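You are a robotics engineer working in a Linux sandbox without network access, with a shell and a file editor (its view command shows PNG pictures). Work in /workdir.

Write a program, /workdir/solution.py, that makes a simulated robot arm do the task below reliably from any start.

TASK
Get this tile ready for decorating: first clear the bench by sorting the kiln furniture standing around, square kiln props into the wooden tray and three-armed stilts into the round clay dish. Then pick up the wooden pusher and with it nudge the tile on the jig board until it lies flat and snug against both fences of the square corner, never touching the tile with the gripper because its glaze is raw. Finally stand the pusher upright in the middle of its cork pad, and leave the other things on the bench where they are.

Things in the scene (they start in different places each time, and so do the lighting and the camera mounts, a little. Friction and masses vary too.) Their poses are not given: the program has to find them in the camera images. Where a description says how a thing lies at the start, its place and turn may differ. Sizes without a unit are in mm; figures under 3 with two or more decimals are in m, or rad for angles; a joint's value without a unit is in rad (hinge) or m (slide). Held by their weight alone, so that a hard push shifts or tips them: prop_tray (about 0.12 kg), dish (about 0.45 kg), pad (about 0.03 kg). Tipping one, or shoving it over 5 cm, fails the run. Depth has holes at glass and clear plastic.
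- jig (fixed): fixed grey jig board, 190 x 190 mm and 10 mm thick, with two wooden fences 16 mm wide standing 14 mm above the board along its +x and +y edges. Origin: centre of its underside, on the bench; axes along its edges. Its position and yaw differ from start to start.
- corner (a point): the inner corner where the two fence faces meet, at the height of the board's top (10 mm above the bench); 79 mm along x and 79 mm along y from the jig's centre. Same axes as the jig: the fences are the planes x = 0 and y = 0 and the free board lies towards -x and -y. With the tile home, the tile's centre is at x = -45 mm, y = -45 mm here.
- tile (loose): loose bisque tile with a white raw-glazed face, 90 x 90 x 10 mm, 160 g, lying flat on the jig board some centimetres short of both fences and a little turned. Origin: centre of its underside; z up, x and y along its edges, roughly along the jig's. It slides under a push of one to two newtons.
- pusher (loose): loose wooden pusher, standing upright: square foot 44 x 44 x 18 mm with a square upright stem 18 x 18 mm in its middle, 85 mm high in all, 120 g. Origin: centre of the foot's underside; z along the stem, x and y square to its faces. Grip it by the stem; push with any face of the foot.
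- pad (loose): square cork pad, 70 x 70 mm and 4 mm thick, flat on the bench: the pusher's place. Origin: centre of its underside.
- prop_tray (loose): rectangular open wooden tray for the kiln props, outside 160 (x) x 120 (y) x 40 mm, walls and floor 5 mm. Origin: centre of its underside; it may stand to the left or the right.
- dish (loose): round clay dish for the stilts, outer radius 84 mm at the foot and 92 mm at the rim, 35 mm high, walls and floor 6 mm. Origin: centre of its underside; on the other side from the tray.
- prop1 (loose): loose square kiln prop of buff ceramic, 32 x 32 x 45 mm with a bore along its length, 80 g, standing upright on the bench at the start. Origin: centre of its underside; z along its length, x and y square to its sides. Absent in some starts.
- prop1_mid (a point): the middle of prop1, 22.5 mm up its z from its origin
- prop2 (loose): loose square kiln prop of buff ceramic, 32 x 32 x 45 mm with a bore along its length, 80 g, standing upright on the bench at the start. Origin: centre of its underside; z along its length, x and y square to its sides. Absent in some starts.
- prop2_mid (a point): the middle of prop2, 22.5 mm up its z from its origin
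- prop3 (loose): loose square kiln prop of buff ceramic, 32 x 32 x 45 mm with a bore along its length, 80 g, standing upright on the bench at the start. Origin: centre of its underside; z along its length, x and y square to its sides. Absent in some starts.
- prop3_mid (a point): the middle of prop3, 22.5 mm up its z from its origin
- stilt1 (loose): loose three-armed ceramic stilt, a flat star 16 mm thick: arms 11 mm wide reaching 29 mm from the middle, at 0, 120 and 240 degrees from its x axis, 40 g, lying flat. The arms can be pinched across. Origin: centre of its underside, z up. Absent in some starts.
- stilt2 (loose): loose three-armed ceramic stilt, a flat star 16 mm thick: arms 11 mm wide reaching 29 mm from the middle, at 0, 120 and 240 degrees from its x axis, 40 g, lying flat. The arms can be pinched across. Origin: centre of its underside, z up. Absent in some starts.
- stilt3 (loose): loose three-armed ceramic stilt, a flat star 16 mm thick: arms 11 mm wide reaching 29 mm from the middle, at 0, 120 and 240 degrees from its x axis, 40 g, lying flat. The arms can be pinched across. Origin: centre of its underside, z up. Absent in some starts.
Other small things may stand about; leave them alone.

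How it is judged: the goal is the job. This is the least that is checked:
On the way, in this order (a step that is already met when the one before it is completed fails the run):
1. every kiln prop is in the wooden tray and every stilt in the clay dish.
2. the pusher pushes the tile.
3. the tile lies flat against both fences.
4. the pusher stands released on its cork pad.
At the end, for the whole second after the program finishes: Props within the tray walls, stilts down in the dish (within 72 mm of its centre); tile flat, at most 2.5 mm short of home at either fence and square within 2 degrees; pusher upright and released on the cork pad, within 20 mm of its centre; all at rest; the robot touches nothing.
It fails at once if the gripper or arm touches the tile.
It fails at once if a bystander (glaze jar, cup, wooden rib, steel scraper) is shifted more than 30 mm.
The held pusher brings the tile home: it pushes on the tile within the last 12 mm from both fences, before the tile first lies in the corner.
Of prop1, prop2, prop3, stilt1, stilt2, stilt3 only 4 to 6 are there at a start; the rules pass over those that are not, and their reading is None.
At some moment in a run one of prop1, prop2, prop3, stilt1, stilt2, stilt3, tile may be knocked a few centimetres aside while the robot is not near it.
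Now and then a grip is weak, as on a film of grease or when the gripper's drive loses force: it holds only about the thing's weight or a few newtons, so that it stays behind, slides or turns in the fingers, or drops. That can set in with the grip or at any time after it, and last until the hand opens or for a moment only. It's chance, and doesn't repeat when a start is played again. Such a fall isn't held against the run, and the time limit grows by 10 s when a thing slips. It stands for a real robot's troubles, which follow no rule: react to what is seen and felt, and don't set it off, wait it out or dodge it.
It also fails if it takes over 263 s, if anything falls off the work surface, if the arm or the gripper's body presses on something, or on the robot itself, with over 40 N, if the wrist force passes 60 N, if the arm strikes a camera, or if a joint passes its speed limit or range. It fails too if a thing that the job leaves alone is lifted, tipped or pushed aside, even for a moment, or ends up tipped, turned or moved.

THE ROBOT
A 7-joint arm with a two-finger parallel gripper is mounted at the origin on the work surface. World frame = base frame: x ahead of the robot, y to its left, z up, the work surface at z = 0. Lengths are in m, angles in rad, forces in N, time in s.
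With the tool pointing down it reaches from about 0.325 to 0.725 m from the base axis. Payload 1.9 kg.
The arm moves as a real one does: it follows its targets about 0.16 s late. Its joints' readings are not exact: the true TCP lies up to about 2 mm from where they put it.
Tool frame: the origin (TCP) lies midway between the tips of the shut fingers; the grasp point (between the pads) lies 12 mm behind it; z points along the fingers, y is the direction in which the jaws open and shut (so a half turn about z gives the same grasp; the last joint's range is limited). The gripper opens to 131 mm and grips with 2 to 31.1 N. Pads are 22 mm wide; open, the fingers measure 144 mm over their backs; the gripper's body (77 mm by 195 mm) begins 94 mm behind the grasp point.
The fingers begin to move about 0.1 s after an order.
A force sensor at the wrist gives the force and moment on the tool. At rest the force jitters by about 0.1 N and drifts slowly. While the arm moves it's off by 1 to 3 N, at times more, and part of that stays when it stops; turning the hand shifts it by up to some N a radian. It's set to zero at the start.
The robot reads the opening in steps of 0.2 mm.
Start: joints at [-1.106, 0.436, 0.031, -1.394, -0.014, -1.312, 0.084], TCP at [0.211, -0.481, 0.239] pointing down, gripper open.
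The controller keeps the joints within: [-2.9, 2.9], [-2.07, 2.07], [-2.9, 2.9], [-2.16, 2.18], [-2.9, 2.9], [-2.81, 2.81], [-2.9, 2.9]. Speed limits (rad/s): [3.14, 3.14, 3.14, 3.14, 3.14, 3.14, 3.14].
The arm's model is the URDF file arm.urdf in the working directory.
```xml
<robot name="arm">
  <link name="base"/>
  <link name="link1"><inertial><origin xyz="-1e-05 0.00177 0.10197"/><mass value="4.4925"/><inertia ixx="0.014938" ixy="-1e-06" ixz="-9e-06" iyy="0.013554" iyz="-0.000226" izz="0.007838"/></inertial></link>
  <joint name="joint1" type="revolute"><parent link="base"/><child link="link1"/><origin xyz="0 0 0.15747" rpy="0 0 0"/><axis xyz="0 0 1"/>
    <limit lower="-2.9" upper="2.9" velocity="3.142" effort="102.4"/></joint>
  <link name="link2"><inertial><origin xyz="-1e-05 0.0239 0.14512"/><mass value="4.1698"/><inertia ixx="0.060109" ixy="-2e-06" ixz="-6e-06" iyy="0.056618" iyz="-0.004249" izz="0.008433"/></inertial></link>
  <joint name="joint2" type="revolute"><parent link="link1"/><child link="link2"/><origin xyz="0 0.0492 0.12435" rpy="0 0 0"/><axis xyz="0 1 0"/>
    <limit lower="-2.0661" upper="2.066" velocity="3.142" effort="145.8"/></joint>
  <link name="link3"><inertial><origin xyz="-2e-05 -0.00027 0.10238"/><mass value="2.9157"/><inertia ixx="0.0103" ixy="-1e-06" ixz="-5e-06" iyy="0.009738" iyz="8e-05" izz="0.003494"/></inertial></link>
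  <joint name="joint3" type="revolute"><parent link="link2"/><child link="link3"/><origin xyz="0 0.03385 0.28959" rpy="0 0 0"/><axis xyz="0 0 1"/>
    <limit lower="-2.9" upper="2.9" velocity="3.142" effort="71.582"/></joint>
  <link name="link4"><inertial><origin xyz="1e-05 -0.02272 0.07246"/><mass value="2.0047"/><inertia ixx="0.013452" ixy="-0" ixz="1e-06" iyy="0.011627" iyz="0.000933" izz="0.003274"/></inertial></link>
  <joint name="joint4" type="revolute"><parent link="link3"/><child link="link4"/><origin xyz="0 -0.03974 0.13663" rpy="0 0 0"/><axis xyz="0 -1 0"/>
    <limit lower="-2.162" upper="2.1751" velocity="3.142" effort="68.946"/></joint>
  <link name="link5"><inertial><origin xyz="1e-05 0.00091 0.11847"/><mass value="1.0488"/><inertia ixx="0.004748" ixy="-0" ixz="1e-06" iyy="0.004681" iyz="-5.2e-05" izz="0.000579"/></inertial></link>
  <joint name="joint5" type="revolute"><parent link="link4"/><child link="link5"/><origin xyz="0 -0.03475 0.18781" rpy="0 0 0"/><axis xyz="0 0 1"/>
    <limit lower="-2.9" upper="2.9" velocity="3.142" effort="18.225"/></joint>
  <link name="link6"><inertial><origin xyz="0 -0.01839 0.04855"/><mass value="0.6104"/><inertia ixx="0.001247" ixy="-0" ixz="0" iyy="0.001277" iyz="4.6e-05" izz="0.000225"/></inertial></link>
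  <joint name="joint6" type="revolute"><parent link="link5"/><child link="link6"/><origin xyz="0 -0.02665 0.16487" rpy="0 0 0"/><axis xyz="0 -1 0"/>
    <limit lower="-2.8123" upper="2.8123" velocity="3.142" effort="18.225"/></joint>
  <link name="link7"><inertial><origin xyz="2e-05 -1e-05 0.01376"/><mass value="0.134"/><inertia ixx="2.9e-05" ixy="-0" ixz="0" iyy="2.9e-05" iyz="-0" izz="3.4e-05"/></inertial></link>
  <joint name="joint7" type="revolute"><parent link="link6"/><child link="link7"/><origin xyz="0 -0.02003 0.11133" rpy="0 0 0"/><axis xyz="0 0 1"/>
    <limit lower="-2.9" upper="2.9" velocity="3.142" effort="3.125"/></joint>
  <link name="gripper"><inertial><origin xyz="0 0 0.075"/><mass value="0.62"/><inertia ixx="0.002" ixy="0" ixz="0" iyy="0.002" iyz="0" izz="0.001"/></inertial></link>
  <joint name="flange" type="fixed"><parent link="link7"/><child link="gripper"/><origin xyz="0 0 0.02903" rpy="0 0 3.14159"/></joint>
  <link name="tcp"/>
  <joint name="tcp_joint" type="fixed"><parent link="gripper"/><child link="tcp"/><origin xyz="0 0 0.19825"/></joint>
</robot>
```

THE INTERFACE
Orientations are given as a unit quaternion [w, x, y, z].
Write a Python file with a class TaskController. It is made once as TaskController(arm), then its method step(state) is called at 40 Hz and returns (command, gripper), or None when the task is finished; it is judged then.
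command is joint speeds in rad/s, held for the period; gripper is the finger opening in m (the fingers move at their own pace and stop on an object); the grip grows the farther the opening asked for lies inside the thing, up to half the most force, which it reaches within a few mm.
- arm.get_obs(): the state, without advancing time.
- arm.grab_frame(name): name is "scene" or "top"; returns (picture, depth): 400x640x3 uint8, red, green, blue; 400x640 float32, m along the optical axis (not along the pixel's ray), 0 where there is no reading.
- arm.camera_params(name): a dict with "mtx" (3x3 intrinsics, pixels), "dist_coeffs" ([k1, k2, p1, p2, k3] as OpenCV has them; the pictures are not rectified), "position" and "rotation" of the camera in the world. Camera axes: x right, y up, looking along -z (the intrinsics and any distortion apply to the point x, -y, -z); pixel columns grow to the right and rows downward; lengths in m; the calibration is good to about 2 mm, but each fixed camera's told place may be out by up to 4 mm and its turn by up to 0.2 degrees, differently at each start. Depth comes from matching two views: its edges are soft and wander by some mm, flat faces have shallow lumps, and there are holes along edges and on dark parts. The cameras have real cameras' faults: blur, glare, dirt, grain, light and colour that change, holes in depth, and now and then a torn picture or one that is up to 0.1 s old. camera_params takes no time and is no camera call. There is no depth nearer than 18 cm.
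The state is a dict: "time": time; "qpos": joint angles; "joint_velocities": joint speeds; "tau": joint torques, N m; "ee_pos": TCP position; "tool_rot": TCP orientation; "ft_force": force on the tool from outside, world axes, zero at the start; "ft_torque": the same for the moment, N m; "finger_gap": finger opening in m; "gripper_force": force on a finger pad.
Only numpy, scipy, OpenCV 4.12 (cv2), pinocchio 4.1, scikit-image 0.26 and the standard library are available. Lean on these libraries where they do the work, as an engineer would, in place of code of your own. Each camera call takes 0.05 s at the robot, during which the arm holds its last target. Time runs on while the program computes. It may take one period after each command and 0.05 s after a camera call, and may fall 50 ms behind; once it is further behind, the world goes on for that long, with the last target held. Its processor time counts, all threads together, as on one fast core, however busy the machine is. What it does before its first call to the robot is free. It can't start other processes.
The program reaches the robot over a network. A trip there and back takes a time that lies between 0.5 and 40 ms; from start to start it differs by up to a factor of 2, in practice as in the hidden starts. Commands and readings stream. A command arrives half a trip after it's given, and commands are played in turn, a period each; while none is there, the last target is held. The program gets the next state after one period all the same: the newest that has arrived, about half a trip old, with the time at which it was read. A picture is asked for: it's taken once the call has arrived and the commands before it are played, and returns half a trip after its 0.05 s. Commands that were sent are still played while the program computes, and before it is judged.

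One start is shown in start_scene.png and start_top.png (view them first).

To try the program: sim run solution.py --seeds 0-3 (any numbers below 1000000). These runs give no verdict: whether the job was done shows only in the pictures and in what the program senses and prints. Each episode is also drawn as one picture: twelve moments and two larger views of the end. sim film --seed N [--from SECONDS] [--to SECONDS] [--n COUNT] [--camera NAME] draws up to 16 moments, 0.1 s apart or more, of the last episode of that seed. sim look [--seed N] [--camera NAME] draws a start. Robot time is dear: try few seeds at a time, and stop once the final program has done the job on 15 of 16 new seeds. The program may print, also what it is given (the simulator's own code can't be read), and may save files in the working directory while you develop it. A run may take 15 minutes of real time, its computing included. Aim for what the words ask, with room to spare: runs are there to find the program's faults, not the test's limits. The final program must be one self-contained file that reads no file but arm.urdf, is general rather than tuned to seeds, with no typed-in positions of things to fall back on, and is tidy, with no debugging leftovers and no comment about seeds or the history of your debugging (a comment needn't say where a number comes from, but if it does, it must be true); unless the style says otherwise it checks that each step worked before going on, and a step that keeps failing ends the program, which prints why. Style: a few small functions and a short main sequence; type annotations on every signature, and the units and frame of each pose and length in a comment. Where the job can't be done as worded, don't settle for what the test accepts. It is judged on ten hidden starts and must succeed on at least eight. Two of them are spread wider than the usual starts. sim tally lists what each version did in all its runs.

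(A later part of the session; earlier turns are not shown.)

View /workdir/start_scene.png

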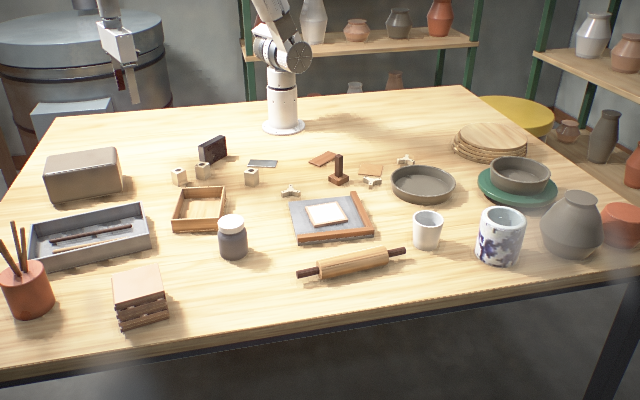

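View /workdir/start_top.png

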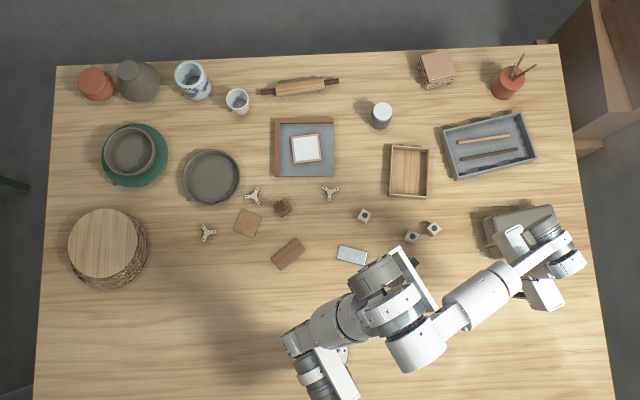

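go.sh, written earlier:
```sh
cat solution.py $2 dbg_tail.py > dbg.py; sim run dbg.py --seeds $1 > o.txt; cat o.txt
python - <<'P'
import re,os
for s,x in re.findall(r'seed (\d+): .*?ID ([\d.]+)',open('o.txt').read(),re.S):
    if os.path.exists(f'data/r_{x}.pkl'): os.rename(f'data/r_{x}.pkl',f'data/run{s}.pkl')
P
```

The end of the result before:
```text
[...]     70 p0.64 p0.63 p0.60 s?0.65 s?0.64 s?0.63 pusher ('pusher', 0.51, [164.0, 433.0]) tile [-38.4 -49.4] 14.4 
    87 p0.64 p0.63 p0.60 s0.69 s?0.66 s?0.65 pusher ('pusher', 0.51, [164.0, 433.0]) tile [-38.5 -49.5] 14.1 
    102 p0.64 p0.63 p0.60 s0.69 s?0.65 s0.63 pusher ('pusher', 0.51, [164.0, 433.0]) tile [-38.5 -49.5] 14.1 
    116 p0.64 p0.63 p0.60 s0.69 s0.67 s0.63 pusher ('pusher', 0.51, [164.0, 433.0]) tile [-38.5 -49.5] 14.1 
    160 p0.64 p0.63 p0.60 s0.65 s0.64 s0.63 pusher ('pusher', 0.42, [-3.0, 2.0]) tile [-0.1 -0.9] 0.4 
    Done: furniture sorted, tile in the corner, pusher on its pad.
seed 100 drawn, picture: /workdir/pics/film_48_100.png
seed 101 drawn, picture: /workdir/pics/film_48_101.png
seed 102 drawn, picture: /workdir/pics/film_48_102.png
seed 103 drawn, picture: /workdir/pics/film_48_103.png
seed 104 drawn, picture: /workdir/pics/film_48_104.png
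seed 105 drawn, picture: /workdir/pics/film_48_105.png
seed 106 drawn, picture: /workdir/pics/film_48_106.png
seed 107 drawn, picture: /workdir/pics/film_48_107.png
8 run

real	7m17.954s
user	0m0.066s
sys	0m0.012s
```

```bash
cd /workdir; cat > inj2.py <<'E'

_seen=[]
_carry=carry; _push=push
def carry(robot,bench,goal,yaw):
    first=robot.held.thing.shape is PUSHER and 'c' not in _seen
    if first: _seen.append('c')
    for k,(v,g) in enumerate(_carry(robot,bench,goal,yaw)):
        yield v,(.024 if first and 55<k<75 else g)
def push(robot,jig,axis):
    _seen.append('p'); hit=_seen.count('p')==2
    for k,(v,g) in enumerate(_push(robot,jig,axis)):
        yield v,(.024 if hit and 50<k<70 else g)
E
bash go.sh 103 inj2.py | tail -12
```

```bash
cd /workdir; sed -n 95,480p solution.py
```

```bash
cd /workdir; sed -n '480,$p' solution.py
```

```text
    56 p0.66 p?0.65 p0.61 s?0.59 pusher ('pusher', 0.58, [-17.0, -346.0]) tile [-28.2 -48.5] 4.8 
    71 p0.67 p0.66 p0.61 s?0.59 pusher ('pusher', 0.58, [-17.0, -346.0]) tile [-28.2 -48.5] 4.8 
    88 p0.67 p0.63 p0.60 s0.68 pusher ('pusher', 0.54, [-15.0, -347.0]) tile [-28.  -48.5] 4.9 
    96 s: use_pusher did not work: the grip on the pusher went weak
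    100 p0.67 p0.63 p0.60 s0.68 pusher ('fallen pusher', 0.52, [180.0, -393.0]) tile [-28.  -48.5] 4.9 
    119 p0.67 p0.63 p0.60 s0.68 pusher ('pusher', 0.49, [190.0, -431.0]) tile [-28.  -48.5] 4.9 
    142 s: use_pusher did not work: the grip on the pusher went weak
    146 p0.67 p0.66 p0.61 s0.68 pusher ('pusher', 0.44, [103.0, -232.0]) tile [-14.2  -1.9] -0.2 
    185 p0.67 p0.65 p0.61 s0.68 pusher ('pusher', 0.48, [1.0, -0.0]) tile [ 1.1 -1.1] -0.1 
    Done: furniture sorted, tile in the corner, pusher on its pad.
seed 103 drawn, picture: /workdir/pics/film_49_103.png
1 run
```

```text

@dataclass(frozen=True, eq=False)
class Shape:
    name: str
    layers: list[tuple[Array, float]]    # outline and height (m) of each upward face, the footprint first
    edges: Array                         # wire frame, rows as from edge()
    face_z: float                        # height (m) of the edges that the rough search looks for
    period: float                        # turn (rad) after which it looks the same
    rise: tuple[float, float]            # bounds (m) on the height that depth may read at its middle
    grips: tuple[Grip, ...] = ()

    @property
    def radius(self) -> float:
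        """Reach (m) of the footprint from the origin."""
        return float(np.linalg.norm(self.layers[0][0], axis=1).max())

    @property
    def height(self) -> float:
        """Height (m) of the top above the underside."""
        return max(z for _, z in self.layers)


def cross_grips(z: float, length: float, width: float) -> tuple[Grip, ...]:
    """Both grips across an upright box of length by width (m), with the finger tips at height z (m)."""
    return Grip(np.array([0, 0, z]), 0.0, width), Grip(np.array([0, 0, z]), np.pi / 2, length)


def fallen_pusher(step: float) -> Shape:
    """The pusher on its side, its stem's tip on a step (m). Origin: on the foot's resting edge; x along the stem."""
    level = np.vstack([block(rect(0.018, 0.044) - [0.009, 0], 0, 0.044), block(rect(0.067, 0.018) + [0.0335, 0], 0.013, 0.031)])
    edges = Rotation.from_euler("y", (0.013 - step) / 0.067).apply(level.reshape(-1, 3)).reshape(-1, 9)
    outline = np.array([[-18, -22], [8, -22], [72, -9], [72, 9], [8, 22], [-18, 22]]) / 1000
    return Shape("fallen pusher", [(outline, 0.046)], edges, 0.034, 2 * np.pi, (0.01, 0.06),
                 (Grip(np.array([0.064, 0, step + 0.004]), 0.0, 0.018),))


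ARMS = np.arange(3) * 2 * np.pi / 3
STAR = np.vstack([turn(rect(0.019, 0.011)[[3, 0, 1, 2]] + [0.0195, 0], yaw) for yaw in ARMS])
FENCES = np.array([[79, -95], [95, -95], [95, 95], [-95, 95], [-95, 79], [79, 79]]) / 1000
PROP_END, PROP_SIDE, FOOT, STEM = rect(0.032, 0.032), rect(0.045, 0.032), rect(0.044, 0.044), rect(0.018, 0.018)
TILE_FACE, PAD_FACE = rect(0.09, 0.09), rect(0.07, 0.07)

PROP = Shape("prop", [(PROP_END, 0.045)], np.vstack([block(PROP_END, 0, 0.045), ring(circle(0.0085, 24), 0.045)]),
             0.045, np.pi / 2, (0.018, 0.075), cross_grips(0.018, 0.032, 0.032))
FALLEN_PROP = Shape("fallen prop", [(PROP_SIDE, 0.032)], block(PROP_SIDE, 0, 0.032),
                    0.032, np.pi, (0.017, 0.055), cross_grips(0.009, 0.045, 0.032))
STILT = Shape("stilt", [(STAR, 0.016)],
              np.vstack([ring(STAR, 0.016)] + [ring(circle(0.003, 4) + turn([0.0235, 0], yaw), 0.016) for yaw in ARMS]),
              0.016, 2 * np.pi / 3, (-0.01, 0.05),
              tuple(Grip(np.r_[turn([0.022, 0], yaw), 0.004], yaw, 0.011) for yaw in ARMS))
PUSHER = Shape("pusher", [(FOOT, 0.018), (STEM, 0.085)], np.vstack([block(FOOT, 0, 0.018), block(STEM, 0.018, 0.085)]),
               0.018, np.pi / 2, (0.03, 0.12), cross_grips(0.025, 0.018, 0.018))
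FALLEN_PUSHERS = fallen_pusher(0.0), fallen_pusher(0.012)    # the tip on the same level, or on a step such as the board
PAD = Shape("pad", [(PAD_FACE, 0.004)], np.vstack([ring(PAD_FACE, 0.004), walls(PAD_FACE, 0)]), 0.004, np.pi / 2, (-0.02, 0.018))
TILE = Shape("tile", [(TILE_FACE, 0.01)], np.vstack([ring(TILE_FACE, 0.01), ring(rect(0.077, 0.077), 0.01)]),
             0.01, np.pi / 2, (0.0, 0.12))
JIG = Shape("jig", [(rect(0.19, 0.19), 0.01), (FENCES, 0.024)],
            np.vstack([ring(FENCES, 0.024), edge([-0.095, 0.079, 0.01], [-0.095, -0.095, 0.01]),
                       edge([-0.095, -0.095, 0.01], [0.079, -0.095, 0.01])]), 0.018, 2 * np.pi, (0.0, 0.05))
TRAY = Shape("tray", [(rect(0.16, 0.12), 0.04), (rect(0.15, 0.11), 0.005)],
             np.vstack([block(rect(0.16, 0.12), 0, 0.04), ring(rect(0.15, 0.11), 0.04)]), 0.04, np.pi, (-0.02, 0.02))
DISH = Shape("dish", [(circle(0.092), 0.035), (circle(0.078), 0.006)],
             np.vstack([ring(circle(0.092), 0.035), ring(circle(0.086), 0.035), walls(circle(0.084), 0)]),
             0.035, 0.0, (-0.02, 0.02))
BOARD_Z = 0.01                          # top of the jig's board (m)
TILE_HOME = np.array([0.034, 0.034])    # centre of the seated tile (m) in the jig's frame


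@dataclass(frozen=True, eq=False)
class Thing:
    shape: Shape
    xy: Array             # origin (m), world frame
    yaw: float            # rad about the world's z
    z: float = 0.0        # height (m) of the underside
    score: float = 0.0    # how well the pictures bear it out, at most 1

    def to_world(self, points: Array) -> Array:
        """Plane points (m) from the thing's frame into the world frame."""
        return self.xy + turn(points, self.yaw)

    def to_own(self, points: Array) -> Array:
        """Plane points (m) from the world frame into the thing's frame."""
        return turn(points - self.xy, -self.yaw)

    def depth_of(self, xy: Array, layer: int = 0) -> float:
        """How far (m) a world point lies inside one of the thing's outlines; negative outside."""
        return cv2.pointPolygonTest(np.float32(self.shape.layers[layer][0] * 1000), tuple(self.to_own(xy) * 1000), True) / 1000


# ------------------------------------------------------------------------------------------------ vision
AREA_LOW, AREA_HIGH = np.array([0.16, -0.54]), np.array([0.82, 0.54])    # mapped bench, world xy (m)
CELL = 0.002                                                             # m per cell of the maps
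GRID = np.stack(np.meshgrid(*[np.arange(a, b, CELL) for a, b in zip(AREA_LOW, AREA_HIGH)], indexing="ij"), -1)
MAP_SIZE = GRID.shape[:2]
IN_REACH = abs(np.linalg.norm(GRID, axis=2) - 0.53) < 0.23
FRAMES = 7     # per camera and look
ZOOM = 2       # pictures are enlarged by this before edges are taken
COLOUR_AXES = np.array([[1 / 3, 1 / 3, 1 / 3], [2, -2, 0], [0.75, 0.75, -1.5]])    # brightness, red, yellow


def cells(points: Array) -> tuple[Array, Array]:
    """Map indices of world points (..., 2) in m."""
    index = np.clip(np.rint((points - AREA_LOW) / CELL).astype(int), 0, np.subtract(MAP_SIZE, 1))
    return index[..., 0], index[..., 1]


def paint(heights: Array, things: list[Thing]) -> Array:
    """A copy of a height map (m) with the things' upward faces drawn in, in the order given."""
    heights = heights.copy()
    for thing in things:
        for outline, z in thing.shape.layers:
            cv2.fillPoly(heights, [np.int32(np.c_[cells(thing.to_world(outline))[::-1]])], thing.z + z)
    return heights


def distances(blocked: Array) -> Array:
    """Map of the distance (m) to the nearest blocked cell; negative inside."""
    outside, inside = (cv2.distanceTransform(np.uint8(mask), cv2.DIST_L2, 5) for mask in (~blocked, blocked))
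    return (outside - inside) * CELL


def union(masks: list[Array]) -> Array:
    """Mask of the cells that are in any of the masks."""
    return np.any([np.zeros(MAP_SIZE, bool), *masks], 0)


def away_from(things: list[Thing], margin: float) -> Array:
    """Mask of the cells that lie more than margin (m) from all the things."""
    return distances(paint(np.zeros(MAP_SIZE), things) > 0) > margin


def edge_field(colour: Array) -> Array:
    """Cosine and sine of twice the gradient's direction, scaled by its strength among its neighbours."""
    gx, gy = cv2.Scharr(colour, -1, 1, 0, scale=1 / 32), cv2.Scharr(colour, -1, 0, 1, scale=1 / 32)
    xx, yy, xy = (cv2.transform(a * b, np.ones((1, 3))) for a, b in ((gx, gx), (gy, gy), (gx, gy)))
    scale = xx + yy + 0.5 * cv2.blur(xx + yy, (13, 13)) + 0.006 ** 2
    return np.dstack([(xx - yy) / scale, 2 * xy / scale])


@dataclass(frozen=True, eq=False)
class Camera:
    name: str
    mtx: Array
    distortion: Array
    position: Array    # world frame (m)
    axes: Array        # right, down and ahead as columns, world frame

    @staticmethod
    def as_told(arm: Any, name: str) -> Camera:
        params = arm.camera_params(name)
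        axes = Rotation.from_quat(params["rotation"], scalar_first=True).as_matrix() * [1, -1, -1]
        return Camera(name, params["mtx"], params["dist_coeffs"], params["position"], axes)

    def moved(self, shift: Array, twist: Array = (0, 0, 0)) -> Camera:
        """The camera shifted (m) and turned by a rotation vector (rad), both in the world frame."""
        return replace(self, position=self.position + shift, axes=Rotation.from_rotvec(twist).as_matrix() @ self.axes)

    @property
    def matrix(self) -> Array:
        """From a world vector that starts at the camera to the homogeneous pixel of the enlarged picture."""
        return np.array([[ZOOM, 0, (ZOOM - 1) / 2], [0, ZOOM, (ZOOM - 1) / 2], [0, 0, 1]]) @ self.mtx @ self.axes.T

    def project(self, points: Array) -> Array:
        """Pixels of the enlarged picture for world points (..., 3) in m."""
        p = (points - self.position) @ self.matrix.T
        return p[..., :2] / p[..., 2:]


class View:
    """What one camera shows, averaged over several frames."""

    def __init__(self, arm: Any, camera: Camera) -> None:
        self.camera = camera
        pictures, self.depths = map(np.array, zip(*[arm.grab_frame(camera.name) for _ in range(FRAMES)]))
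        # Leaving out each pixel's extremes removes a torn frame.
        picture = (pictures.sum(0, dtype=np.float32) - pictures.max(0) - pictures.min(0)) / (FRAMES - 2)
        colour = cv2.transform(np.log(cv2.undistort(picture, camera.mtx, camera.distortion) + 20), COLOUR_AXES)
        colour[..., 1:] = cv2.GaussianBlur(colour[..., 1:], (0, 0), 0.8)
        self.colour = cv2.resize(colour, None, fx=ZOOM, fy=ZOOM, interpolation=cv2.INTER_CUBIC)
        self.field = edge_field(self.colour)

    def plan(self, z: float) -> Array:
        """The picture as a map of the level plane at height z (m)."""
        plane = np.c_[[0, CELL, 0], [CELL, 0, 0], np.r_[AREA_LOW, z] - self.camera.position]
        return cv2.warpPerspective(self.colour, self.camera.matrix @ plane, MAP_SIZE[::-1],
                                   flags=cv2.INTER_LINEAR | cv2.WARP_INVERSE_MAP, borderMode=cv2.BORDER_REPLICATE)

    def heights(self) -> Array:
        """Map of the height (m) above the bench as depth reads it; NaN where it reads nothing."""
        readings = (self.depths > 0).sum(0)
        v, u = np.nonzero(readings >= 2)
        rays = cv2.undistortPoints(np.float32(np.c_[u, v]), self.camera.mtx, self.camera.distortion)[:, 0]
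        depth = self.depths.sum(0)[v, u] / readings[v, u]
        cloud = (np.c_[rays, np.ones(len(u))] * depth[:, None]) @ self.camera.axes.T + self.camera.position
        cloud = cloud[np.all((cloud[:, :2] > AREA_LOW) & (cloud[:, :2] < AREA_HIGH), 1) & (cloud[:, 2] < 0.25)]
        basis, z = np.c_[cloud[:, :2], np.ones(len(cloud))], cloud[:, 2] - np.median(cloud[:, 2])
        for band in (0.012, 0.008, 0.006):
            flat = abs(z) < band
            z = z - basis @ np.linalg.lstsq(basis[flat], z[flat])[0]
        index = np.ravel_multi_index(cells(cloud[:, :2]), MAP_SIZE)
        total, count = (cv2.GaussianBlur(np.bincount(index, w, GRID.size // 2).reshape(MAP_SIZE), (0, 0), 1.5)
                        for w in (z, np.ones(len(z))))
        return np.where(count > 0.05, total / np.maximum(count, 0.05), np.nan)

    def stains(self) -> Array:
        """Mask of the cells whose hue differs from the bench's: it shows things too flat for depth."""
        hue = cv2.GaussianBlur(self.plan(0.003)[..., 1:], (0, 0), 1)
        bench = ndimage.median_filter(hue[::8, ::8], (13, 13, 1))
        return ndimage.binary_opening(np.linalg.norm(hue - cv2.resize(bench, MAP_SIZE[::-1]), axis=2) > 0.15, iterations=3)

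    def search(self, shape: Shape, z: float, allowed: Array, count: int) -> list[Thing]:
        """The best rough matches of a shape that stands at height z (m) with its origin on an allowed cell."""
        if not allowed.any():
            return []
        half = int(shape.radius / CELL) + 2
        window = tuple(slice(max(i.min() - half, 0), i.max() + half) for i in np.nonzero(allowed))
        field = cv2.split(edge_field(self.plan(z + shape.face_z)[window]))
        edges = shape.edges[(shape.edges[:, 8] > 0) & (abs(shape.edges[:, 2] - shape.face_z) < 0.02)]
        yaws = np.arange(0, max(shape.period, 1e-6), 0.0045 / shape.radius)
        scores = []
        for yaw in yaws:
            index = np.rint(turn(edges[:, :2], yaw) / CELL).astype(int) + half
            angle = -2 * (yaw + np.arctan2(edges[:, 4], edges[:, 3]))
            kernel = np.zeros((2 * half + 1, 2 * half + 1, 2), np.float32)
            np.add.at(kernel, tuple(index.T), np.c_[np.cos(angle), np.sin(angle)] / len(edges))
            scores.append(sum(cv2.filter2D(field[k], -1, kernel[..., k], borderType=cv2.BORDER_CONSTANT) for k in (0, 1)))
        best = np.max(scores, 0) * allowed[window]
        peaks = np.argwhere((best == cv2.dilate(best, np.ones((9, 9)))) & (best > 0))
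        peaks = peaks[np.argsort(-best[tuple(peaks.T)])[:count]]
        return [Thing(shape, GRID[window][i, j], yaws[np.argmax([s[i, j] for s in scores])], z) for i, j in peaks]

    def scores(self, thing: Thing, shifts: Array) -> Array:
        """How well the thing's wire frame lies on the picture's edges for each of these shifts (n, 3) in m."""
        edges, camera = thing.shape.edges, self.camera
        eye = np.r_[thing.to_own(camera.position[:2]), camera.position[2] - thing.z]
        edges = edges[np.sum((eye - edges[:, :3]) * edges[:, 6:], 1) > 0]
        points = np.c_[thing.to_world(edges[:, :2]), edges[:, 2] + thing.z]
        along = camera.project(points + 0.005 * np.c_[turn(edges[:, 3:5], thing.yaw), edges[:, 5]]) - camera.project(points)
        weight, angle = np.linalg.norm(along, axis=1), 2 * np.arctan2(along[:, 0], -along[:, 1])
        seen = cv2.remap(self.field, np.float32(camera.project(points + shifts[:, None])), None, cv2.INTER_LINEAR)
        return (seen[..., 0] * np.cos(angle) + seen[..., 1] * np.sin(angle)) @ weight / weight.sum()


NEIGHBOURS = np.array(list(product(range(-2, 3), range(-2, 3), [0])))


def fit(views: list[View], thing: Thing, step: float = 0.002) -> Thing:
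    """The pose within about three steps (m) of the given one that the views together bear out best."""
    for stride in (step, step / 2, step / 6):
        tries = []
        for yaw in thing.yaw + np.arange(-2, 3) * stride / thing.shape.radius:
            scores = np.mean([view.scores(replace(thing, yaw=yaw), NEIGHBOURS * stride) for view in views], 0)
            tries.append(replace(thing, xy=thing.xy + NEIGHBOURS[scores.argmax(), :2] * stride, yaw=yaw, score=scores.max()))
        thing = max(tries, key=lambda t: t.score)
    return thing


def aligned(view: View, landmarks: list[Thing], step: float) -> Camera:
    """The view's camera, moved as little as need be to see the landmarks, found within three steps (m), where they are."""
    pairs = [(thing, fit([view], thing, step)) for thing in landmarks]
    pairs = [pair for pair in pairs if pair[1].score > 0.4]
    if not pairs:
        return view.camera
    known, seen = np.array([[np.r_[t.xy, t.z + t.shape.face_z] for t in pair] for pair in pairs]).swapaxes(0, 1)
    pixels, leeway = view.camera.project(seen), np.repeat([0.008, 0.008], 3)    # m and rad that weigh like a pixel

    def errors(move: Array) -> Array:
        return np.r_[(view.camera.moved(*np.split(move * leeway, 2)).project(known) - pixels).ravel(), move]

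    return view.camera.moved(*np.split(optimize.least_squares(errors, np.zeros(6), loss="soft_l1").x * leeway, 2))


class Bench:
    """What is known of the bench; update() brings it up to date while the arm is out of the way."""

    def __init__(self, arm: Any) -> None:
        self.arm = arm
        self.cameras = [Camera.as_told(arm, name) for name in ("top", "scene")]
        self.calibrated = False               # whether the cameras have been tied to the arm
        self.seated = False                   # whether the last pushes all ended at the fences
        self.fixtures: list[Thing] = []       # jig, tray, dish, pad
        self.counts = {TRAY: [0], DISH: [0]}  # for each container and look: pieces seen that belong in it
        self.released = {TRAY: 0, DISH: 0}    # pieces that the hand has let go of in it

    def update(self) -> None:
        self.views = self.top, self.scene = [View(self.arm, camera) for camera in self.cameras]
        self.heights = self.top.heights()
        self.floor = paint(np.zeros(MAP_SIZE), self.fixtures)
        self.fixtures = [self.follow(thing) for thing in self.fixtures] or self.find_fixtures()
        self.jig, self.tray, self.dish, self.pad = self.fixtures
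        self.tile = self.find_tile(self.top)
        self.floor = paint(np.zeros(MAP_SIZE), self.fixtures + [self.tile])
        self.rise = np.nan_to_num(self.heights) - cv2.dilate(self.floor, np.ones((7, 7)))
        self.pusher = self.find_pusher()
        self.furniture = self.find_furniture()
        self.stains = distances(self.top.stains() & away_from(self.things, 0.014))
        unknown = away_from([t for t in self.things if t.shape.grips], 0.014) & (self.rise > 0.022)
        self.clutter = np.where(unknown, self.heights + 0.01, 0)

    @property
    def things(self) -> list[Thing]:
        return self.fixtures + [self.tile] + self.furniture + ([self.pusher] if self.pusher else [])

    def align(self, landmarks: list[Thing], step: float) -> None:
        """Make the scene camera agree with the top one about the landmarks; step (m) as for fit()."""
        self.cameras[1] = self.scene.camera = aligned(self.scene, [fit([self.top], t) for t in landmarks], step)

    def find(self, shape: Shape, allowed: Array, least: float, count: int) -> list[Thing]:
        """Things of one shape on allowed cells that score at least so much, best first, from count tries a camera."""
        rise = cv2.dilate(np.nan_to_num(self.heights, nan=-1), np.ones((3, 3))) - self.floor
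        allowed = allowed & ((rise < -0.5) | ((rise > shape.rise[0]) & (rise < shape.rise[1])))
        searched = self.views if shape in (PAD, TRAY) else [self.top]
        rough = [self.settle(thing) for view in searched for thing in view.search(shape, 0.0, allowed, count)]
        matches = [fit(self.views, thing) for thing in rough]
        if shape in (PROP, STILT):    # the side view of these may be hidden
            matches += [fit([self.top], thing) for thing in rough]
        found = []
        for match in sorted(matches, key=lambda t: -t.score):
            if match.score >= least and all(np.linalg.norm(match.xy - t.xy) > 0.028 for t in found):
                found.append(match)
        return found

    def settle(self, rough: Thing) -> Thing:
        """A match made at bench height, moved up the top camera's ray onto whatever it stands on."""
        z, eye = float(self.floor[cells(rough.xy)]), self.top.camera.position
        z = z if z < 0.03 else 0.005    # a container's wall carries nothing
        return replace(rough, z=z, xy=rough.xy + (eye[:2] - rough.xy) * z / eye[2])

    def follow(self, thing: Thing) -> Thing:
        """A fixture's pose refreshed, unless the views show it badly."""
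        seen = fit(self.views, thing, 0.001)
        return seen if seen.score > 0.4 else thing

    def find_fixtures(self) -> list[Thing]:
        """Jig, tray, dish and pad, after the plainest things have tied the two cameras together."""
        tile = fit([self.top], self.top.search(TILE, BOARD_Z, IN_REACH, 1)[0])
        landmarks = [tile] + self.find(PROP, IN_REACH, 0.45, 3) + self.find(STILT, IN_REACH, 0.45, 3)
        self.align([tile], 0.007)
        self.align(landmarks, 0.003)
        allowed, fixtures = np.linalg.norm(GRID - tile.xy, axis=2) < 0.07, []
        for shape, margin in ((JIG, 0.05), (TRAY, 0.08), (DISH, 0.025), (PAD, 0.0)):
            found = self.find(shape, allowed, 0.3, 4)
            if not found:
                raise StepFailed(f"the {shape.name} cannot be seen")
            fixtures.append(found[0])
            allowed = away_from(fixtures, margin) & IN_REACH
        self.align(landmarks + fixtures, 0.002)
        return fixtures

    def find_tile(self, view: View) -> Thing:
        near_jig = np.linalg.norm(GRID - self.jig.xy, axis=2) < 0.14
        tile = max((fit([view], t) for t in view.search(TILE, BOARD_Z, near_jig, 2)), key=lambda t: t.score)
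        if tile.score < 0.4:
            raise StepFailed("the tile cannot be seen")
        return tile

    def lumps(self, mask: Array, lower: float, area: float) -> list[Array]:
        """Masks of the mask's patches, tallest first, that stay below a height (m) and within an area (m²)."""
        labels, _ = ndimage.label(mask)
        sizes = np.bincount(labels.ravel()) * CELL ** 2
        patches = [labels == k for k in np.nonzero((sizes > 0.008 ** 2) & (sizes < area))[0]]
        patches = [patch for patch in patches if self.rise[patch].max() < lower and (patch & IN_REACH).any()]
        return sorted(patches, key=lambda patch: -self.rise[patch].max())

    def find_pusher(self) -> Thing | None:
        """The pusher, upright or fallen. Its foot hardly shows against the cork, so the search starts from the stem."""
        stems = self.lumps(self.rise > 0.03, 0.11, 0.05 ** 2)[:4]
        spots = [self.settle(Thing(PUSHER, GRID[patch][self.rise[patch].argmax()], 0.0)) for patch in stems]
        matches = [fit(self.views, fit(self.views, replace(spot, yaw=yaw), 0.004), 0.0015)
                   for spot in spots for yaw in (0, np.pi / 6, np.pi / 3)] + self.find(PUSHER, IN_REACH, 0, 3)
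        best = max(matches, key=lambda t: t.score, default=None)
        on_pad = [t for t in matches if self.pad.depth_of(t.xy) > 0 and self.rise[cells(t.xy)] > 0.048 and t.score > 0.22]
        if best and best.score > 0.42:
            return best
        if on_pad:
            return max(on_pad, key=lambda t: t.score)
        where = union(self.lumps(self.rise > 0.015, 0.06, 0.07 ** 2))
        matches += [t for shape in FALLEN_PUSHERS for t in self.find(shape, where, 0, 4)]
        return max((t for t in matches if t.score > 0.32), key=lambda t: t.score, default=None)

    def find_furniture(self) -> list[Thing]:
        """All props and stilts. Pieces seen before and now missing are looked for as fallen or askew."""
        pusher = [self.pusher] if self.pusher else []
        free = away_from(pusher, 0.0) & IN_REACH
        furniture = self.find(PROP, free, 0.45, 6) + self.find(STILT, free, 0.39, 6)
        for container, shape, least in ((self.tray, FALLEN_PROP, 0.36), (self.dish, STILT, 0.3)):
```

```text
        for container, shape, least in ((self.tray, FALLEN_PROP, 0.36), (self.dish, STILT, 0.3)):
            seen = sum(self.container_for(t) is container for t in furniture)
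            self.counts[container.shape].append(seen)
            if (missing := self.expected(container) - seen) > 0:
                unexplained = (self.rise > shape.height / 2) & away_from(furniture + pusher, 0.008)
                where = union(self.lumps(unexplained, 0.05, 0.06 ** 2) + [unexplained & ~away_from([container], 0.0)])
                furniture += self.find(shape, where, least, 8)[:missing]
        return furniture

    def expected(self, container: Thing) -> int:
        """How many pieces belong in a container: the most that two looks have shown."""
        return sorted(self.counts[container.shape])[-2]

    def container_for(self, piece: Thing) -> Thing:
        return self.dish if piece.shape is STILT else self.tray

    def unsorted(self) -> list[Thing]:
        """The pieces that are not in their container."""
        return [t for t in self.furniture if self.container_for(t).depth_of(t.xy, 1) < 0.01]

    def unaccounted(self) -> int:
        """How many pieces are out of sight without having been let go of in their container."""
        count = 0
        for container in (self.tray, self.dish):
            seen, outside = (sum(self.container_for(t) is container for t in ts) for ts in (self.furniture, self.unsorted()))
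            count += max(self.expected(container) - max(seen, outside + self.released[container.shape]), 0)
        return count

    def tile_home(self) -> bool:
        """Whether the tile was felt to meet both fences and is still seen there."""
        offset, skew = self.jig.to_own(self.tile.xy) - TILE_HOME, nearest_turn(self.tile.yaw - self.jig.yaw, 0, np.pi / 2)
        return self.seated and offset.min() > -0.0025 and abs(skew) < np.radians(2)

    def pusher_home(self) -> bool:
        return bool(self.pusher and self.pusher.shape is PUSHER and np.linalg.norm(self.pusher.xy - self.pad.xy) < 0.012)

    def obstacles(self, without: Thing) -> Array:
        """Height map (m) of everything but one thing."""
        return np.maximum(self.clutter, paint(np.zeros(MAP_SIZE), [t for t in self.things if t is not without]))

    def correct(self, shift: Array) -> None:
        """Move both cameras, and with them all they have seen, by shift (world xy, m)."""
        self.cameras, self.calibrated = [camera.moved(np.r_[shift, 0]) for camera in self.cameras], True
        self.fixtures = [replace(t, xy=t.xy + shift) for t in self.fixtures]


# ------------------------------------------------------------------------------------------------ planning
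PAD_WIDTH, FINGER_THICKNESS = 0.022, 0.0065    # m
BODY_ABOVE_TCP = 0.106                         # m
BODY = np.array(list(product(np.linspace(-0.05, 0.05, 5), np.linspace(-0.098, 0.098, 9))))    # tool xy (m)
PLAY, WIDE_PLAY, RELEASE_PLAY = 0.009, 0.014, 0.005    # between each open pad and the thing (m)
ROOM = 0.014                                   # clearance (m) beyond which more is of no use
REACH = 0.725                                  # m from the base axis


@dataclass(frozen=True, eq=False)
class Hold:
    """A thing and a grip on it, as a tool pose in the world frame."""
    thing: Thing
    grip: Grip
    merit: float = 0.0    # mainly the clearance (m) round the hand

    @property
    def position(self) -> Array:
        """TCP (m)."""
        return np.r_[self.thing.to_world(self.grip.point[:2]), self.thing.z + self.grip.point[2]]

    @property
    def yaw(self) -> float:
        """Of the tool's x axis (rad)."""
        return self.thing.yaw + self.grip.yaw


def finger_points(width: float, play: float) -> Array:
    """Tool xy (m) of the area the fingers sweep between a grip of this width (m) and this much play (m)."""
    across = np.linspace(width / 2, width / 2 + play + FINGER_THICKNESS, 5)
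    return np.array(list(product(np.linspace(-PAD_WIDTH / 2, PAD_WIDTH / 2, 5), np.r_[across, -across])))


def with_wrist_centred(hold: Hold) -> Hold:
    """The same hold, half a turn round if that brings the last joint nearer the middle of its range."""
    yaw = nearest_turn(hold.yaw, bearing(hold.position), np.pi)
    return replace(hold, grip=replace(hold.grip, yaw=yaw - hold.thing.yaw))


def plan_holds(bench: Bench, thing: Thing, play: float = PLAY) -> list[Hold]:
    """Every grip on a thing, rated by the room round the fingers, open by play (m), and round the gripper's body."""
    obstacles, tip_z = bench.obstacles(thing), thing.z + thing.shape.grips[0].point[2]
    low, high = distances(obstacles > tip_z - 0.003), distances(obstacles > tip_z + BODY_ABOVE_TCP - 0.005)
    holds = []
    for grip in thing.shape.grips:
        hold = with_wrist_centred(Hold(thing, grip))
        fingers, body = (cells(hold.position[:2] + turn(p, hold.yaw)) for p in (finger_points(grip.width, play), BODY))
        room = min(low[fingers].min(), high[body].min(), ROOM)
        if tip_z < 0.012:
            room += (min(bench.stains[fingers].min(), ROOM) - ROOM) / 2
        if tip_z > bench.tile.z + TILE.height + 0.003 or away_from([bench.tile], 0.006)[fingers].all():
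            holds.append(replace(hold, merit=room - 0.0003 * abs(hold.yaw - bearing(hold.position))))
    return holds


def choose(holds: list[Hold], failures: int) -> Hold:
    """The best hold, tall things first; after repeated failures, each of the roomy ones in turn."""
    if not holds:
        raise StepFailed("it is out of sight, or too near the tile to be gripped")
    enough = min(max(h.merit for h in holds), 0.003)
    roomy = sorted((h for h in holds if h.merit >= enough), key=lambda h: -h.merit - 0.03 * h.thing.shape.height)
    return roomy[max(failures - 1, 0) % len(roomy)]


def plan_place(bench: Bench, hold: Hold, container: Thing) -> Hold:
    """A free spot on the container's floor for the held thing, filling it from the side nearest the robot."""
    obstacles, floor = bench.obstacles(hold.thing), container.shape.layers[1][1]
    low = distances(obstacles > floor + 0.003)
    high = distances(obstacles > floor + hold.grip.point[2] + BODY_ABOVE_TCP - 0.005)
    spots = GRID[::2, ::2][paint(np.zeros(MAP_SIZE), [container])[::2, ::2] == floor]
    footprint = ring(hold.thing.shape.layers[0][0], 0)[:, :2]
    fingers, body = (hold.grip.point[:2] + turn(p, hold.grip.yaw) for p in (finger_points(hold.grip.width, RELEASE_PLAY), BODY))
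    options = []
    for step in range(24):
        tool_yaw = nearest_turn(container.yaw + step * np.pi / 12, bearing(container.xy), 2 * np.pi)
        if abs(tool_yaw - bearing(container.xy)) < 2.3:
            yaw = tool_yaw - hold.grip.yaw
            room = np.minimum(low[cells(spots[:, None] + turn(np.vstack([footprint, fingers]), yaw))].min(1),
                              high[cells(spots[:, None] + turn(body, yaw))].min(1))
            beyond = np.maximum(np.linalg.norm(spots + turn(hold.grip.point[:2], yaw), axis=1) - REACH, 0)
            merit = np.minimum(room, ROOM) - beyond - 0.03 * np.linalg.norm(spots, axis=1) - 0.0002 * abs(tool_yaw - hold.yaw)
            options.append(Hold(replace(hold.thing, xy=spots[merit.argmax()], yaw=yaw, z=floor), hold.grip, merit.max()))
    return max(options, key=lambda option: option.merit)


def arc(start: Array, goal: Array, shares: Array) -> Array:
    """Points (m, world frame) at these shares of a way that swings round the base axis."""
    ends = np.array([[np.linalg.norm(p[:2]), bearing(p), p[2]] for p in (start, goal)])
    radius, angle, z = (ends[0] + shares[:, None] * (ends[1] - ends[0])).T
    return np.c_[radius * np.cos(angle), radius * np.sin(angle), z]


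def plan_route(bench: Bench, hold: Hold, start: Array, goal: Array) -> list[Array]:
    """TCP waypoints (m, world frame) from above start to above goal: low, and round the front of the jig."""
    lane = np.linalg.norm(bench.jig.xy) - JIG.radius - 0.02
    stops = [start]
    if abs(bearing(goal) - bearing(start)) > 0.3:
        for end in (start, goal):
            if np.linalg.norm(end[:2]) > lane + 0.05:
                stops.append(np.r_[turn([lane, 0], bearing(end)), 0])
    stops.append(goal)
    way = np.vstack([arc(a, b, np.linspace(0, 1, 60)) for a, b in zip(stops, stops[1:])])
    reach = hold.thing.shape.radius + np.linalg.norm(hold.grip.point[:2]) + 0.01
    span = 2 * round(reach / CELL) + 1
    highest = cv2.dilate(bench.obstacles(hold.thing), cv2.getStructuringElement(cv2.MORPH_ELLIPSE, (span, span)))
    z = highest[cells(way[:, :2])].max() + hold.grip.point[2] + 0.02
    return [np.r_[stop[:2], z] for stop in stops]


# ------------------------------------------------------------------------------------------------ arm
PERIOD = 0.025                                     # s per command
JOINT_SPEED, TURN_SPEED = 2.4, 1.6                 # rad/s: the most for any joint, and the tool about its axis
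TRAVEL, CARRY, LIFT, FEEL = 0.7, 0.3, 0.15, 0.033     # TCP speeds, m/s
TRAVEL_Z = 0.17                                    # TCP height (m) for moves with an empty hand
NEAREST = 0.385                                    # m from the base axis; any nearer and the tool has to lean
FIRM_GRIP = 7.0                                    # N on a pad
WRIST_TO_TCP = 0.339                               # m


def tool_rotation(position: Array, yaw: float) -> Array:
    """World rotation of the tool at a TCP position (m): fingers down, x axis at yaw (rad)."""
    lean = max(NEAREST - np.linalg.norm(position[:2]), 0) / WRIST_TO_TCP
    return (Rotation.from_rotvec(np.r_[turn([0, lean], bearing(position)), 0]) * Rotation.from_euler("xz", [np.pi, yaw])).as_matrix()


def progress(duration: float, ramp: float) -> Array:
    """Share of a move done after each period, for a cruise of this duration (s) smoothed over ramp (s)."""
    speed = np.convolve(np.ones(max(1, round(duration / PERIOD))), np.hanning(round(ramp / PERIOD) + 2)[1:-1])
    return np.cumsum(speed) / speed.sum()


class Robot:
    """Moves of the arm. Positions are TCP positions (m) in the world frame, yaws those of the tool's x axis (rad)."""

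    def __init__(self, arm: Any) -> None:
        self.model = pin.buildModelFromUrdf("arm.urdf")
        self.data = self.model.createData()
        self.state = arm.get_obs()
        self.forces, self.squeezes = [np.zeros(3)], [0.0]    # latest readings (N) of the wrist and of a pad
        self.opening = self.state["finger_gap"]
        self.held: Hold | None = None
        self.take_bearings()

    def update(self, state: dict[str, Any]) -> None:
        self.state = state
        self.forces = self.forces[-2:] + [state["ft_force"]]
        self.squeezes = self.squeezes[-2:] + [state["gripper_force"]]

    def take_bearings(self) -> None:
        """Take the readings of the resting arm as its present target."""
        self.q, self.position = np.array(self.state["qpos"]), np.array(self.state["ee_pos"])
        x_axis = Rotation.from_quat(self.state["tool_rot"], scalar_first=True).apply([1, 0, 0])
        self.yaw = nearest_turn(bearing(x_axis), bearing(self.position), 2 * np.pi)

    def solve(self, position: Array, yaw: float) -> Array:
        """Joint angles (rad) for a tool pose, next to the present ones, with the elbow drawn upright."""
        q, rotation, tcp = self.q.copy(), tool_rotation(position, yaw), self.model.getFrameId("tcp")
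        for _ in range(3):
            jacobian = pin.computeFrameJacobian(self.model, self.data, q, tcp, pin.LOCAL_WORLD_ALIGNED)
            pose = pin.updateFramePlacement(self.model, self.data, tcp)
            error = np.r_[position - pose.translation, pin.log3(rotation @ pose.rotation.T), -0.02 * q[2]]
            task = np.vstack([jacobian, np.eye(7)[2]])
            q += np.linalg.solve(task.T @ task + 1e-5 * np.eye(7), task.T @ error)
            q = np.clip(q, self.model.lowerPositionLimit + 0.02, self.model.upperPositionLimit - 0.02)
        if np.linalg.norm(error[:6]) > 0.001 or abs(q - self.q).max() > 0.25:
            raise StepFailed("the arm cannot reach that far")
        return q

    def command(self, position: Array, yaw: float) -> Command:
        """The command that takes the target to this tool pose in one period."""
        if self.held and self.state["finger_gap"] < self.held.grip.width - 0.004:
            name, self.held = self.held.thing.shape.name, None
            raise StepFailed(f"the {name} slipped out of the fingers")
        if self.held and self.held.thing.shape is PUSHER and max(self.squeezes) < FIRM_GRIP:
            raise StepFailed("the grip on the pusher went weak")    # dragged on, it would topple
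        speeds = (self.solve(position, yaw) - self.q) / PERIOD
        speeds /= max(1.0, abs(speeds).max() / JOINT_SPEED)
        self.q, self.position, self.yaw = self.q + speeds * PERIOD, position, yaw
        return speeds, self.opening

    def wait(self, seconds: float) -> Motion:
        for _ in range(round(seconds / PERIOD)):
            yield self.command(self.position, self.yaw)

    def swing(self, goal: Array, yaw: float, speed: float) -> Motion:
        """Move round the base axis to a pose, at about this speed (m/s)."""
        start, start_yaw = self.position, self.yaw
        length = np.linalg.norm(np.diff(arc(start, goal, np.linspace(0, 1, 10)), axis=0), axis=1).sum()
        wrist = yaw - start_yaw - bearing(goal) + bearing(start)
        shares = progress(max(length / speed, abs(wrist) / TURN_SPEED), 0.5)
        for share, point in zip(shares, arc(start, goal, shares)):
            yield self.command(point, start_yaw + share * (yaw - start_yaw))

    def line(self, goal: Array, speed: float, stop: Callable[[], bool] = lambda: False) -> Motion:
        """Move straight at this speed (m/s). Returns whether stop() cut the move short."""
        start = self.position
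        for share in progress(np.linalg.norm(goal - start) / speed, 0.3):
            if stop():
                return True
            yield self.command(start + share * (goal - start), self.yaw)
        return False

    def feel(self, legs: list[tuple[Array, float]], limit: float) -> Motion:
        """From rest, move straight through (goal, speed) legs until a force (N) opposes. Returns whether one did."""
        yield from self.wait(0.3)
        rest, span = np.mean(self.forces, 0), legs[-1][0] - self.position
        direction = span / max(np.linalg.norm(span), 1e-9)

        def touched() -> bool:
            return (rest - np.mean(self.forces, 0)) @ direction > limit

        for goal, speed in legs:
            if (yield from self.line(goal, speed, touched)):
                break
        for _ in range(8):    # the arm lags behind its target
            if touched():
                lead = (self.position - self.state["ee_pos"]) @ direction
                for _ in range(2):
                    yield self.command(self.position - direction * lead / 2, self.yaw)
                return True
            yield from self.wait(PERIOD)
        return False

    def lower(self, z: float) -> Motion:
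        """Feel straight down to a height (m). Returns how far (m) above it something was met, else 0."""
        touched = yield from self.feel([(np.r_[self.position[:2], z], FEEL)], 3.5)
        return max(self.position[2] - z, 0.0) if touched else 0.0

    def level(self, z: float, speed: float = LIFT) -> Motion:
        """Move straight up or down to a height (m)."""
        yield from self.line(np.r_[self.position[:2], z], speed)

    def fingers(self, opening: float) -> Motion:
        """Ask for an opening (m) and wait until the fingers have stopped."""
        self.opening = opening
        yield from self.wait(0.25)
        for _ in range(12):
            gap = self.state["finger_gap"]
            yield from self.wait(0.1)
            if abs(self.state["finger_gap"] - gap) < 0.0003:
                return


# ------------------------------------------------------------------------------------------------ steps
PARK_RADIUS, PARK_BEARING = 0.46, 1.5    # m and rad: beside the base, out of the top camera's way
HOVER = 0.003                            # of the pusher's foot above the jig board (m)
STAND_OFF = 0.009                        # between the foot and the tile before a push (m)
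SEAT_FORCE = 4.5                         # N: more than the sliding tile resists with
LOOSE_GRIP = 2.8                         # N on a pad: carries the pusher but lets it swivel
LOOSEN_GAIN = 1.5e-6                     # m of opening per N and period
TRIES = 5                                # failures in a row that end the program
Step = Callable[[Robot, Bench, int], Motion]    # the int counts the failures just before


def park(robot: Robot, side: float) -> Motion:
    """Rise and swing out of the top camera's way, to the left for a positive side, else to the right."""
    if robot.position[2] < TRAVEL_Z:
        yield from robot.level(TRAVEL_Z, CARRY)
    angle = np.copysign(PARK_BEARING, side)
    yield from robot.swing(np.r_[turn([PARK_RADIUS, 0], angle), TRAVEL_Z + 0.03], angle, TRAVEL)
    yield from robot.wait(0.2)


def look(robot: Robot, bench: Bench, far_side: bool = False) -> Motion:
    """Park and look at the bench. If that fails, try from the other side, where the arm casts other shadows."""
    yield from park(robot, -robot.position[1] if far_side else robot.position[1])
    try:
        bench.update()
    except StepFailed:
        yield from park(robot, -robot.position[1])
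        bench.update()


def grasp(robot: Robot, hold: Hold, play: float = PLAY) -> Motion:
    """Bring the fingers, open by play (m) a side, down round a thing and shut them on it."""
    name = hold.thing.shape.name
    above = hold.thing.z + max(hold.thing.shape.height, PROP.height) + 0.008    # a prop may have been knocked this way
    robot.opening = hold.grip.width + 2 * play
    if np.linalg.norm(robot.position[:2] - hold.position[:2]) > 0.01:
        yield from robot.swing(np.r_[hold.position[:2], TRAVEL_Z - 0.03], hold.yaw, TRAVEL)
    yield from robot.swing(np.r_[hold.position[:2], above], hold.yaw, LIFT)
    if (yield from robot.lower(hold.position[2])) > 0.006:
        raise StepFailed(f"the fingers met something on the way down to the {name}")
    yield from robot.fingers(0.0)
    gap, squeeze = robot.state["finger_gap"], max(robot.squeezes)
    if not hold.grip.width - 0.003 < gap < hold.grip.width + 0.014 or squeeze < FIRM_GRIP:
        raise StepFailed(f"the fingers shut to {gap * 1000:.0f} mm with {squeeze:.0f} N on the {name}")
    robot.held = hold


def release(robot: Robot, rise: float) -> Motion:
    """Open the fingers a little and raise them by this much (m)."""
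    robot.held = None
    yield from robot.fingers(robot.state["finger_gap"] + 2 * RELEASE_PLAY)
    yield from robot.level(robot.position[2] + rise)


def put_down(robot: Robot, floor: float) -> Motion:
    """Lower the held thing onto a floor at this height (m) and release it."""
    hold, robot.held = robot.held, None
    yield from robot.lower(floor + hold.grip.point[2])
    yield from release(robot, hold.thing.shape.height - hold.grip.point[2] + 0.008)


def let_go(robot: Robot, bench: Bench) -> Motion:
    """After a failure: empty the hand where it is."""
    if robot.held:
        yield from put_down(robot, bench.floor[cells(robot.position[:2])])
    elif robot.opening == 0:
        yield from release(robot, 0.0)


def carry(robot: Robot, bench: Bench, goal: Array, yaw: float) -> Motion:
    """Lift the held thing and bring it to shortly above a TCP position (m, world frame), at a tool yaw (rad)."""
    route = plan_route(bench, robot.held, robot.position, goal)
    wrist_angles = np.linspace(robot.yaw - bearing(robot.position), yaw - bearing(goal), len(route))
    yield from robot.level(route[0][2], LIFT * 0.7)
    for stop, wrist in zip(route[1:], wrist_angles[1:]):
        yield from robot.swing(stop, wrist + bearing(stop), CARRY)
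    yield from robot.feel([(goal + [0, 0, 0.02], 0.06)], 5.0)


def calibrate(robot: Robot, bench: Bench, failures: int) -> Motion:
    """Centre a prop under the TCP by squeezing it both ways, then move the cameras so that they see it there."""
    pairs = [plan_holds(bench, t, WIDE_PLAY) for t in bench.things if t.shape in (PROP, PUSHER)]
    pairs = sorted((pair for pair in pairs if len(pair) == 2), key=lambda pair: 0.005 * abs(pair[0].position[1])
                   - min(h.merit for h in pair) + 0.005 * (pair[0].thing.shape is PUSHER))
    if not pairs:
        raise StepFailed("no prop can be seen")
    for hold in pairs[failures // 2 % len(pairs)]:
        yield from grasp(robot, hold, WIDE_PLAY)
        centre = robot.state["ee_pos"][:2]
        yield from release(robot, hold.thing.shape.height - hold.grip.point[2] + 0.008)
    yield from look(robot, bench)
    shift = min((centre - t.xy for t in bench.things if t.shape is hold.thing.shape), key=np.linalg.norm, default=None)
    if shift is None or np.linalg.norm(shift) > 0.015:
        raise StepFailed(f"the {hold.thing.shape.name} is not where the fingers left it")
    bench.correct(shift)


def stow(robot: Robot, bench: Bench, failures: int) -> Motion:
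    """Put the piece that is easiest to get at into its container."""
    hold = choose([h for piece in bench.unsorted() for h in plan_holds(bench, piece)], failures)
    container = bench.container_for(hold.thing)
    place = plan_place(bench, hold, container)
    yield from grasp(robot, hold)
    yield from carry(robot, bench, place.position, place.yaw)
    yield from put_down(robot, place.thing.z)
    bench.released[container.shape] += 1


def loosely(robot: Robot, motion: Motion) -> Motion:
    """Run a motion while trimming the opening so that the pads only just carry the pusher."""
    for command in motion:
        robot.opening += LOOSEN_GAIN * (robot.state["gripper_force"] - LOOSE_GRIP)
        yield command


def stand_up(robot: Robot, hold: Hold) -> Motion:
    """Lift the fallen pusher loosely by the stem's tip, so that the foot swings under it, and set it down."""
    yield from grasp(robot, hold)
    robot.held, robot.opening = None, robot.state["finger_gap"] - 0.0004
    for motion in (robot.wait(2.5), robot.level(hold.position[2] + PUSHER.height + 0.005, 0.05), robot.wait(0.5),
                   robot.lower(hold.thing.z + PUSHER.height - 0.018)):
        yield from loosely(robot, motion)
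    yield from robot.fingers(PUSHER.radius * 2)


def push_start(jig: Thing, tile: Thing, axis: int) -> Array:
    """Where the pusher's centre (m, jig frame) starts a push along the jig's x (0) or y (1) axis."""
    start = jig.to_own(tile.xy)
    start[axis] = jig.to_own(tile.to_world(TILE_FACE))[:, axis].min() - FOOT.max() - STAND_OFF
    return start


def push_yaw(jig: Thing, axis: int) -> float:
    """Tool yaw (rad) that puts a finger behind the stem for a push along one of the jig's axes."""
    return nearest_turn(jig.yaw + (1 - axis) * np.pi / 2, bearing(jig.xy), np.pi)


def push(robot: Robot, jig: Thing, axis: int) -> Motion:
    """Push along one of the jig's axes until the fence is felt, then draw back."""
    start, z = jig.to_own(robot.position[:2]), robot.position[2]
    seated = TILE_HOME[axis] - TILE_FACE.max() - FOOT.max()

    def point(along: float) -> Array:
        return np.r_[jig.to_world(np.where(np.arange(2) == axis, along, start)), z]

    legs = [(point(max(seated - 0.005, start[axis])), 0.02), (point(seated + 0.007), 0.006)]
    touched = yield from robot.feel(legs, SEAT_FORCE)
    reached = jig.to_own(robot.position[:2])[axis]
    yield from robot.line(point(reached - STAND_OFF), 0.04)
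    if not touched or reached < seated - 0.008:
        raise StepFailed(f"a push ended {(seated - reached) * 1000:.0f} mm short of the fence" if touched else "no fence was felt")


def come_down(robot: Robot, xy: Array) -> Motion:
    """Bring the held pusher to a point (m, world frame) and lower it until it hovers over the jig's board."""
    yield from robot.line(np.r_[xy, robot.position[2]], 0.08)
    short = yield from robot.lower(BOARD_Z + HOVER + robot.held.grip.point[2])
    if short > 0.006:
        raise StepFailed("the pusher met something on the way down to the board")
    if short:
        yield from robot.level(robot.position[2] + HOVER)


def go_round(robot: Robot, jig: Thing, tile: Thing, axis: int) -> Motion:
    """Take the hovering pusher round the tile's free corner to the start of a push along this axis."""
    start, z = push_start(jig, tile, axis), robot.position[2]
    yield from robot.line(np.r_[jig.to_world(np.minimum(start, push_start(jig, tile, 1 - axis))), z], 0.1)
    yield from robot.swing(robot.position, push_yaw(jig, axis), 0.1)
    yield from robot.line(np.r_[jig.to_world(start), z], 0.1)


def seat_tile(robot: Robot, bench: Bench) -> Motion:
    """With the pusher in hand, push the tile to one fence, along it into the corner and once more against the first."""
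    bench.seated, jig = False, bench.jig
    starts = [jig.to_world(push_start(jig, bench.tile, axis)) for axis in (0, 1)]
    room = distances(paint(bench.clutter, [bench.tray, bench.dish]) > 0)
    first = int(room[cells(starts[1])] > min(PUSHER.radius, room[cells(starts[0])]))    # along y if there is room
    yield from carry(robot, bench, np.r_[starts[first], BOARD_Z + HOVER + robot.held.grip.point[2]], push_yaw(jig, first))
    for count, axis in enumerate((first, 1 - first, first)):
        yield from robot.wait(0.2)
        tile = bench.find_tile(View(bench.arm, bench.cameras[1]))    # the arm hides it from above
        yield from go_round(robot, jig, tile, axis) if count else come_down(robot, jig.to_world(push_start(jig, tile, axis)))
        yield from push(robot, jig, axis)
    bench.seated = True


def rest_pusher(robot: Robot, bench: Bench) -> Motion:
    """Stand the held pusher in the middle of its pad."""
    goal = np.r_[bench.pad.xy, PAD.height + robot.held.grip.point[2]]
    yield from carry(robot, bench, goal, nearest_turn(bench.pad.yaw, (robot.yaw + bearing(goal)) / 2, np.pi / 2))
    yield from put_down(robot, PAD.height)


def use_pusher(robot: Robot, bench: Bench, failures: int) -> Motion:
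    """Pick up the pusher, seat the tile unless it is home already, and stand the pusher on its pad."""
    hold = choose(plan_holds(bench, bench.pusher, WIDE_PLAY) if bench.pusher else [], failures)
    if hold.thing.shape in FALLEN_PUSHERS:
        yield from stand_up(robot, hold)
        return
    yield from grasp(robot, hold, WIDE_PLAY)
    try:
        if not bench.tile_home():
            yield from seat_tile(robot, bench)
    except StepFailed:
        if robot.held:
            yield from rest_pusher(robot, bench)
        raise
    yield from rest_pusher(robot, bench)


def work_left(bench: Bench) -> dict[Step, int]:
    """The steps in their order, each with how much it has left to do."""
    fallen = bool(bench.pusher and bench.pusher.shape in FALLEN_PUSHERS)
    return {calibrate: int(not bench.calibrated),
            stow: len(bench.unsorted()) + bench.unaccounted(),
            use_pusher: (not bench.tile_home()) + (not bench.pusher_home()) + fallen}


def prepare_tile(robot: Robot, bench: Bench) -> Motion:
    """The whole job: do the first step that has work left, look whether it worked, and go on."""
    yield from look(robot, bench)
    robot.take_bearings()
    failures = 0
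    while todo := [(step, left) for step, left in work_left(bench).items() if left]:
        step, before = todo[0]
        try:
            yield from step(robot, bench, failures)
            yield from look(robot, bench)
            if work_left(bench)[step] >= before:
                raise StepFailed("the cameras show no progress")
            failures = 0
        except StepFailed as failure:
            failures += 1
            if failures == TRIES:
                raise StepFailed(f"{step.__name__} failed {TRIES} times in a row, lastly because {failure}") from failure
            print(f"{robot.state['time']:.0f} s: {step.__name__} did not work: {failure}")
            yield from let_go(robot, bench)
            yield from look(robot, bench, far_side=failures > 1)
    print("Done: furniture sorted, tile in the corner, pusher on its pad.")


class TaskController:
    def __init__(self, arm: Any) -> None:
        self.robot = Robot(arm)
        self.job = prepare_tile(self.robot, Bench(arm))

    def step(self, state: dict[str, Any]) -> Command | None:
        self.robot.update(state)
        try:
            return next(self.job, None)
        except StepFailed as failure:
            print(f"Stopped: {failure}")
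            return None
```

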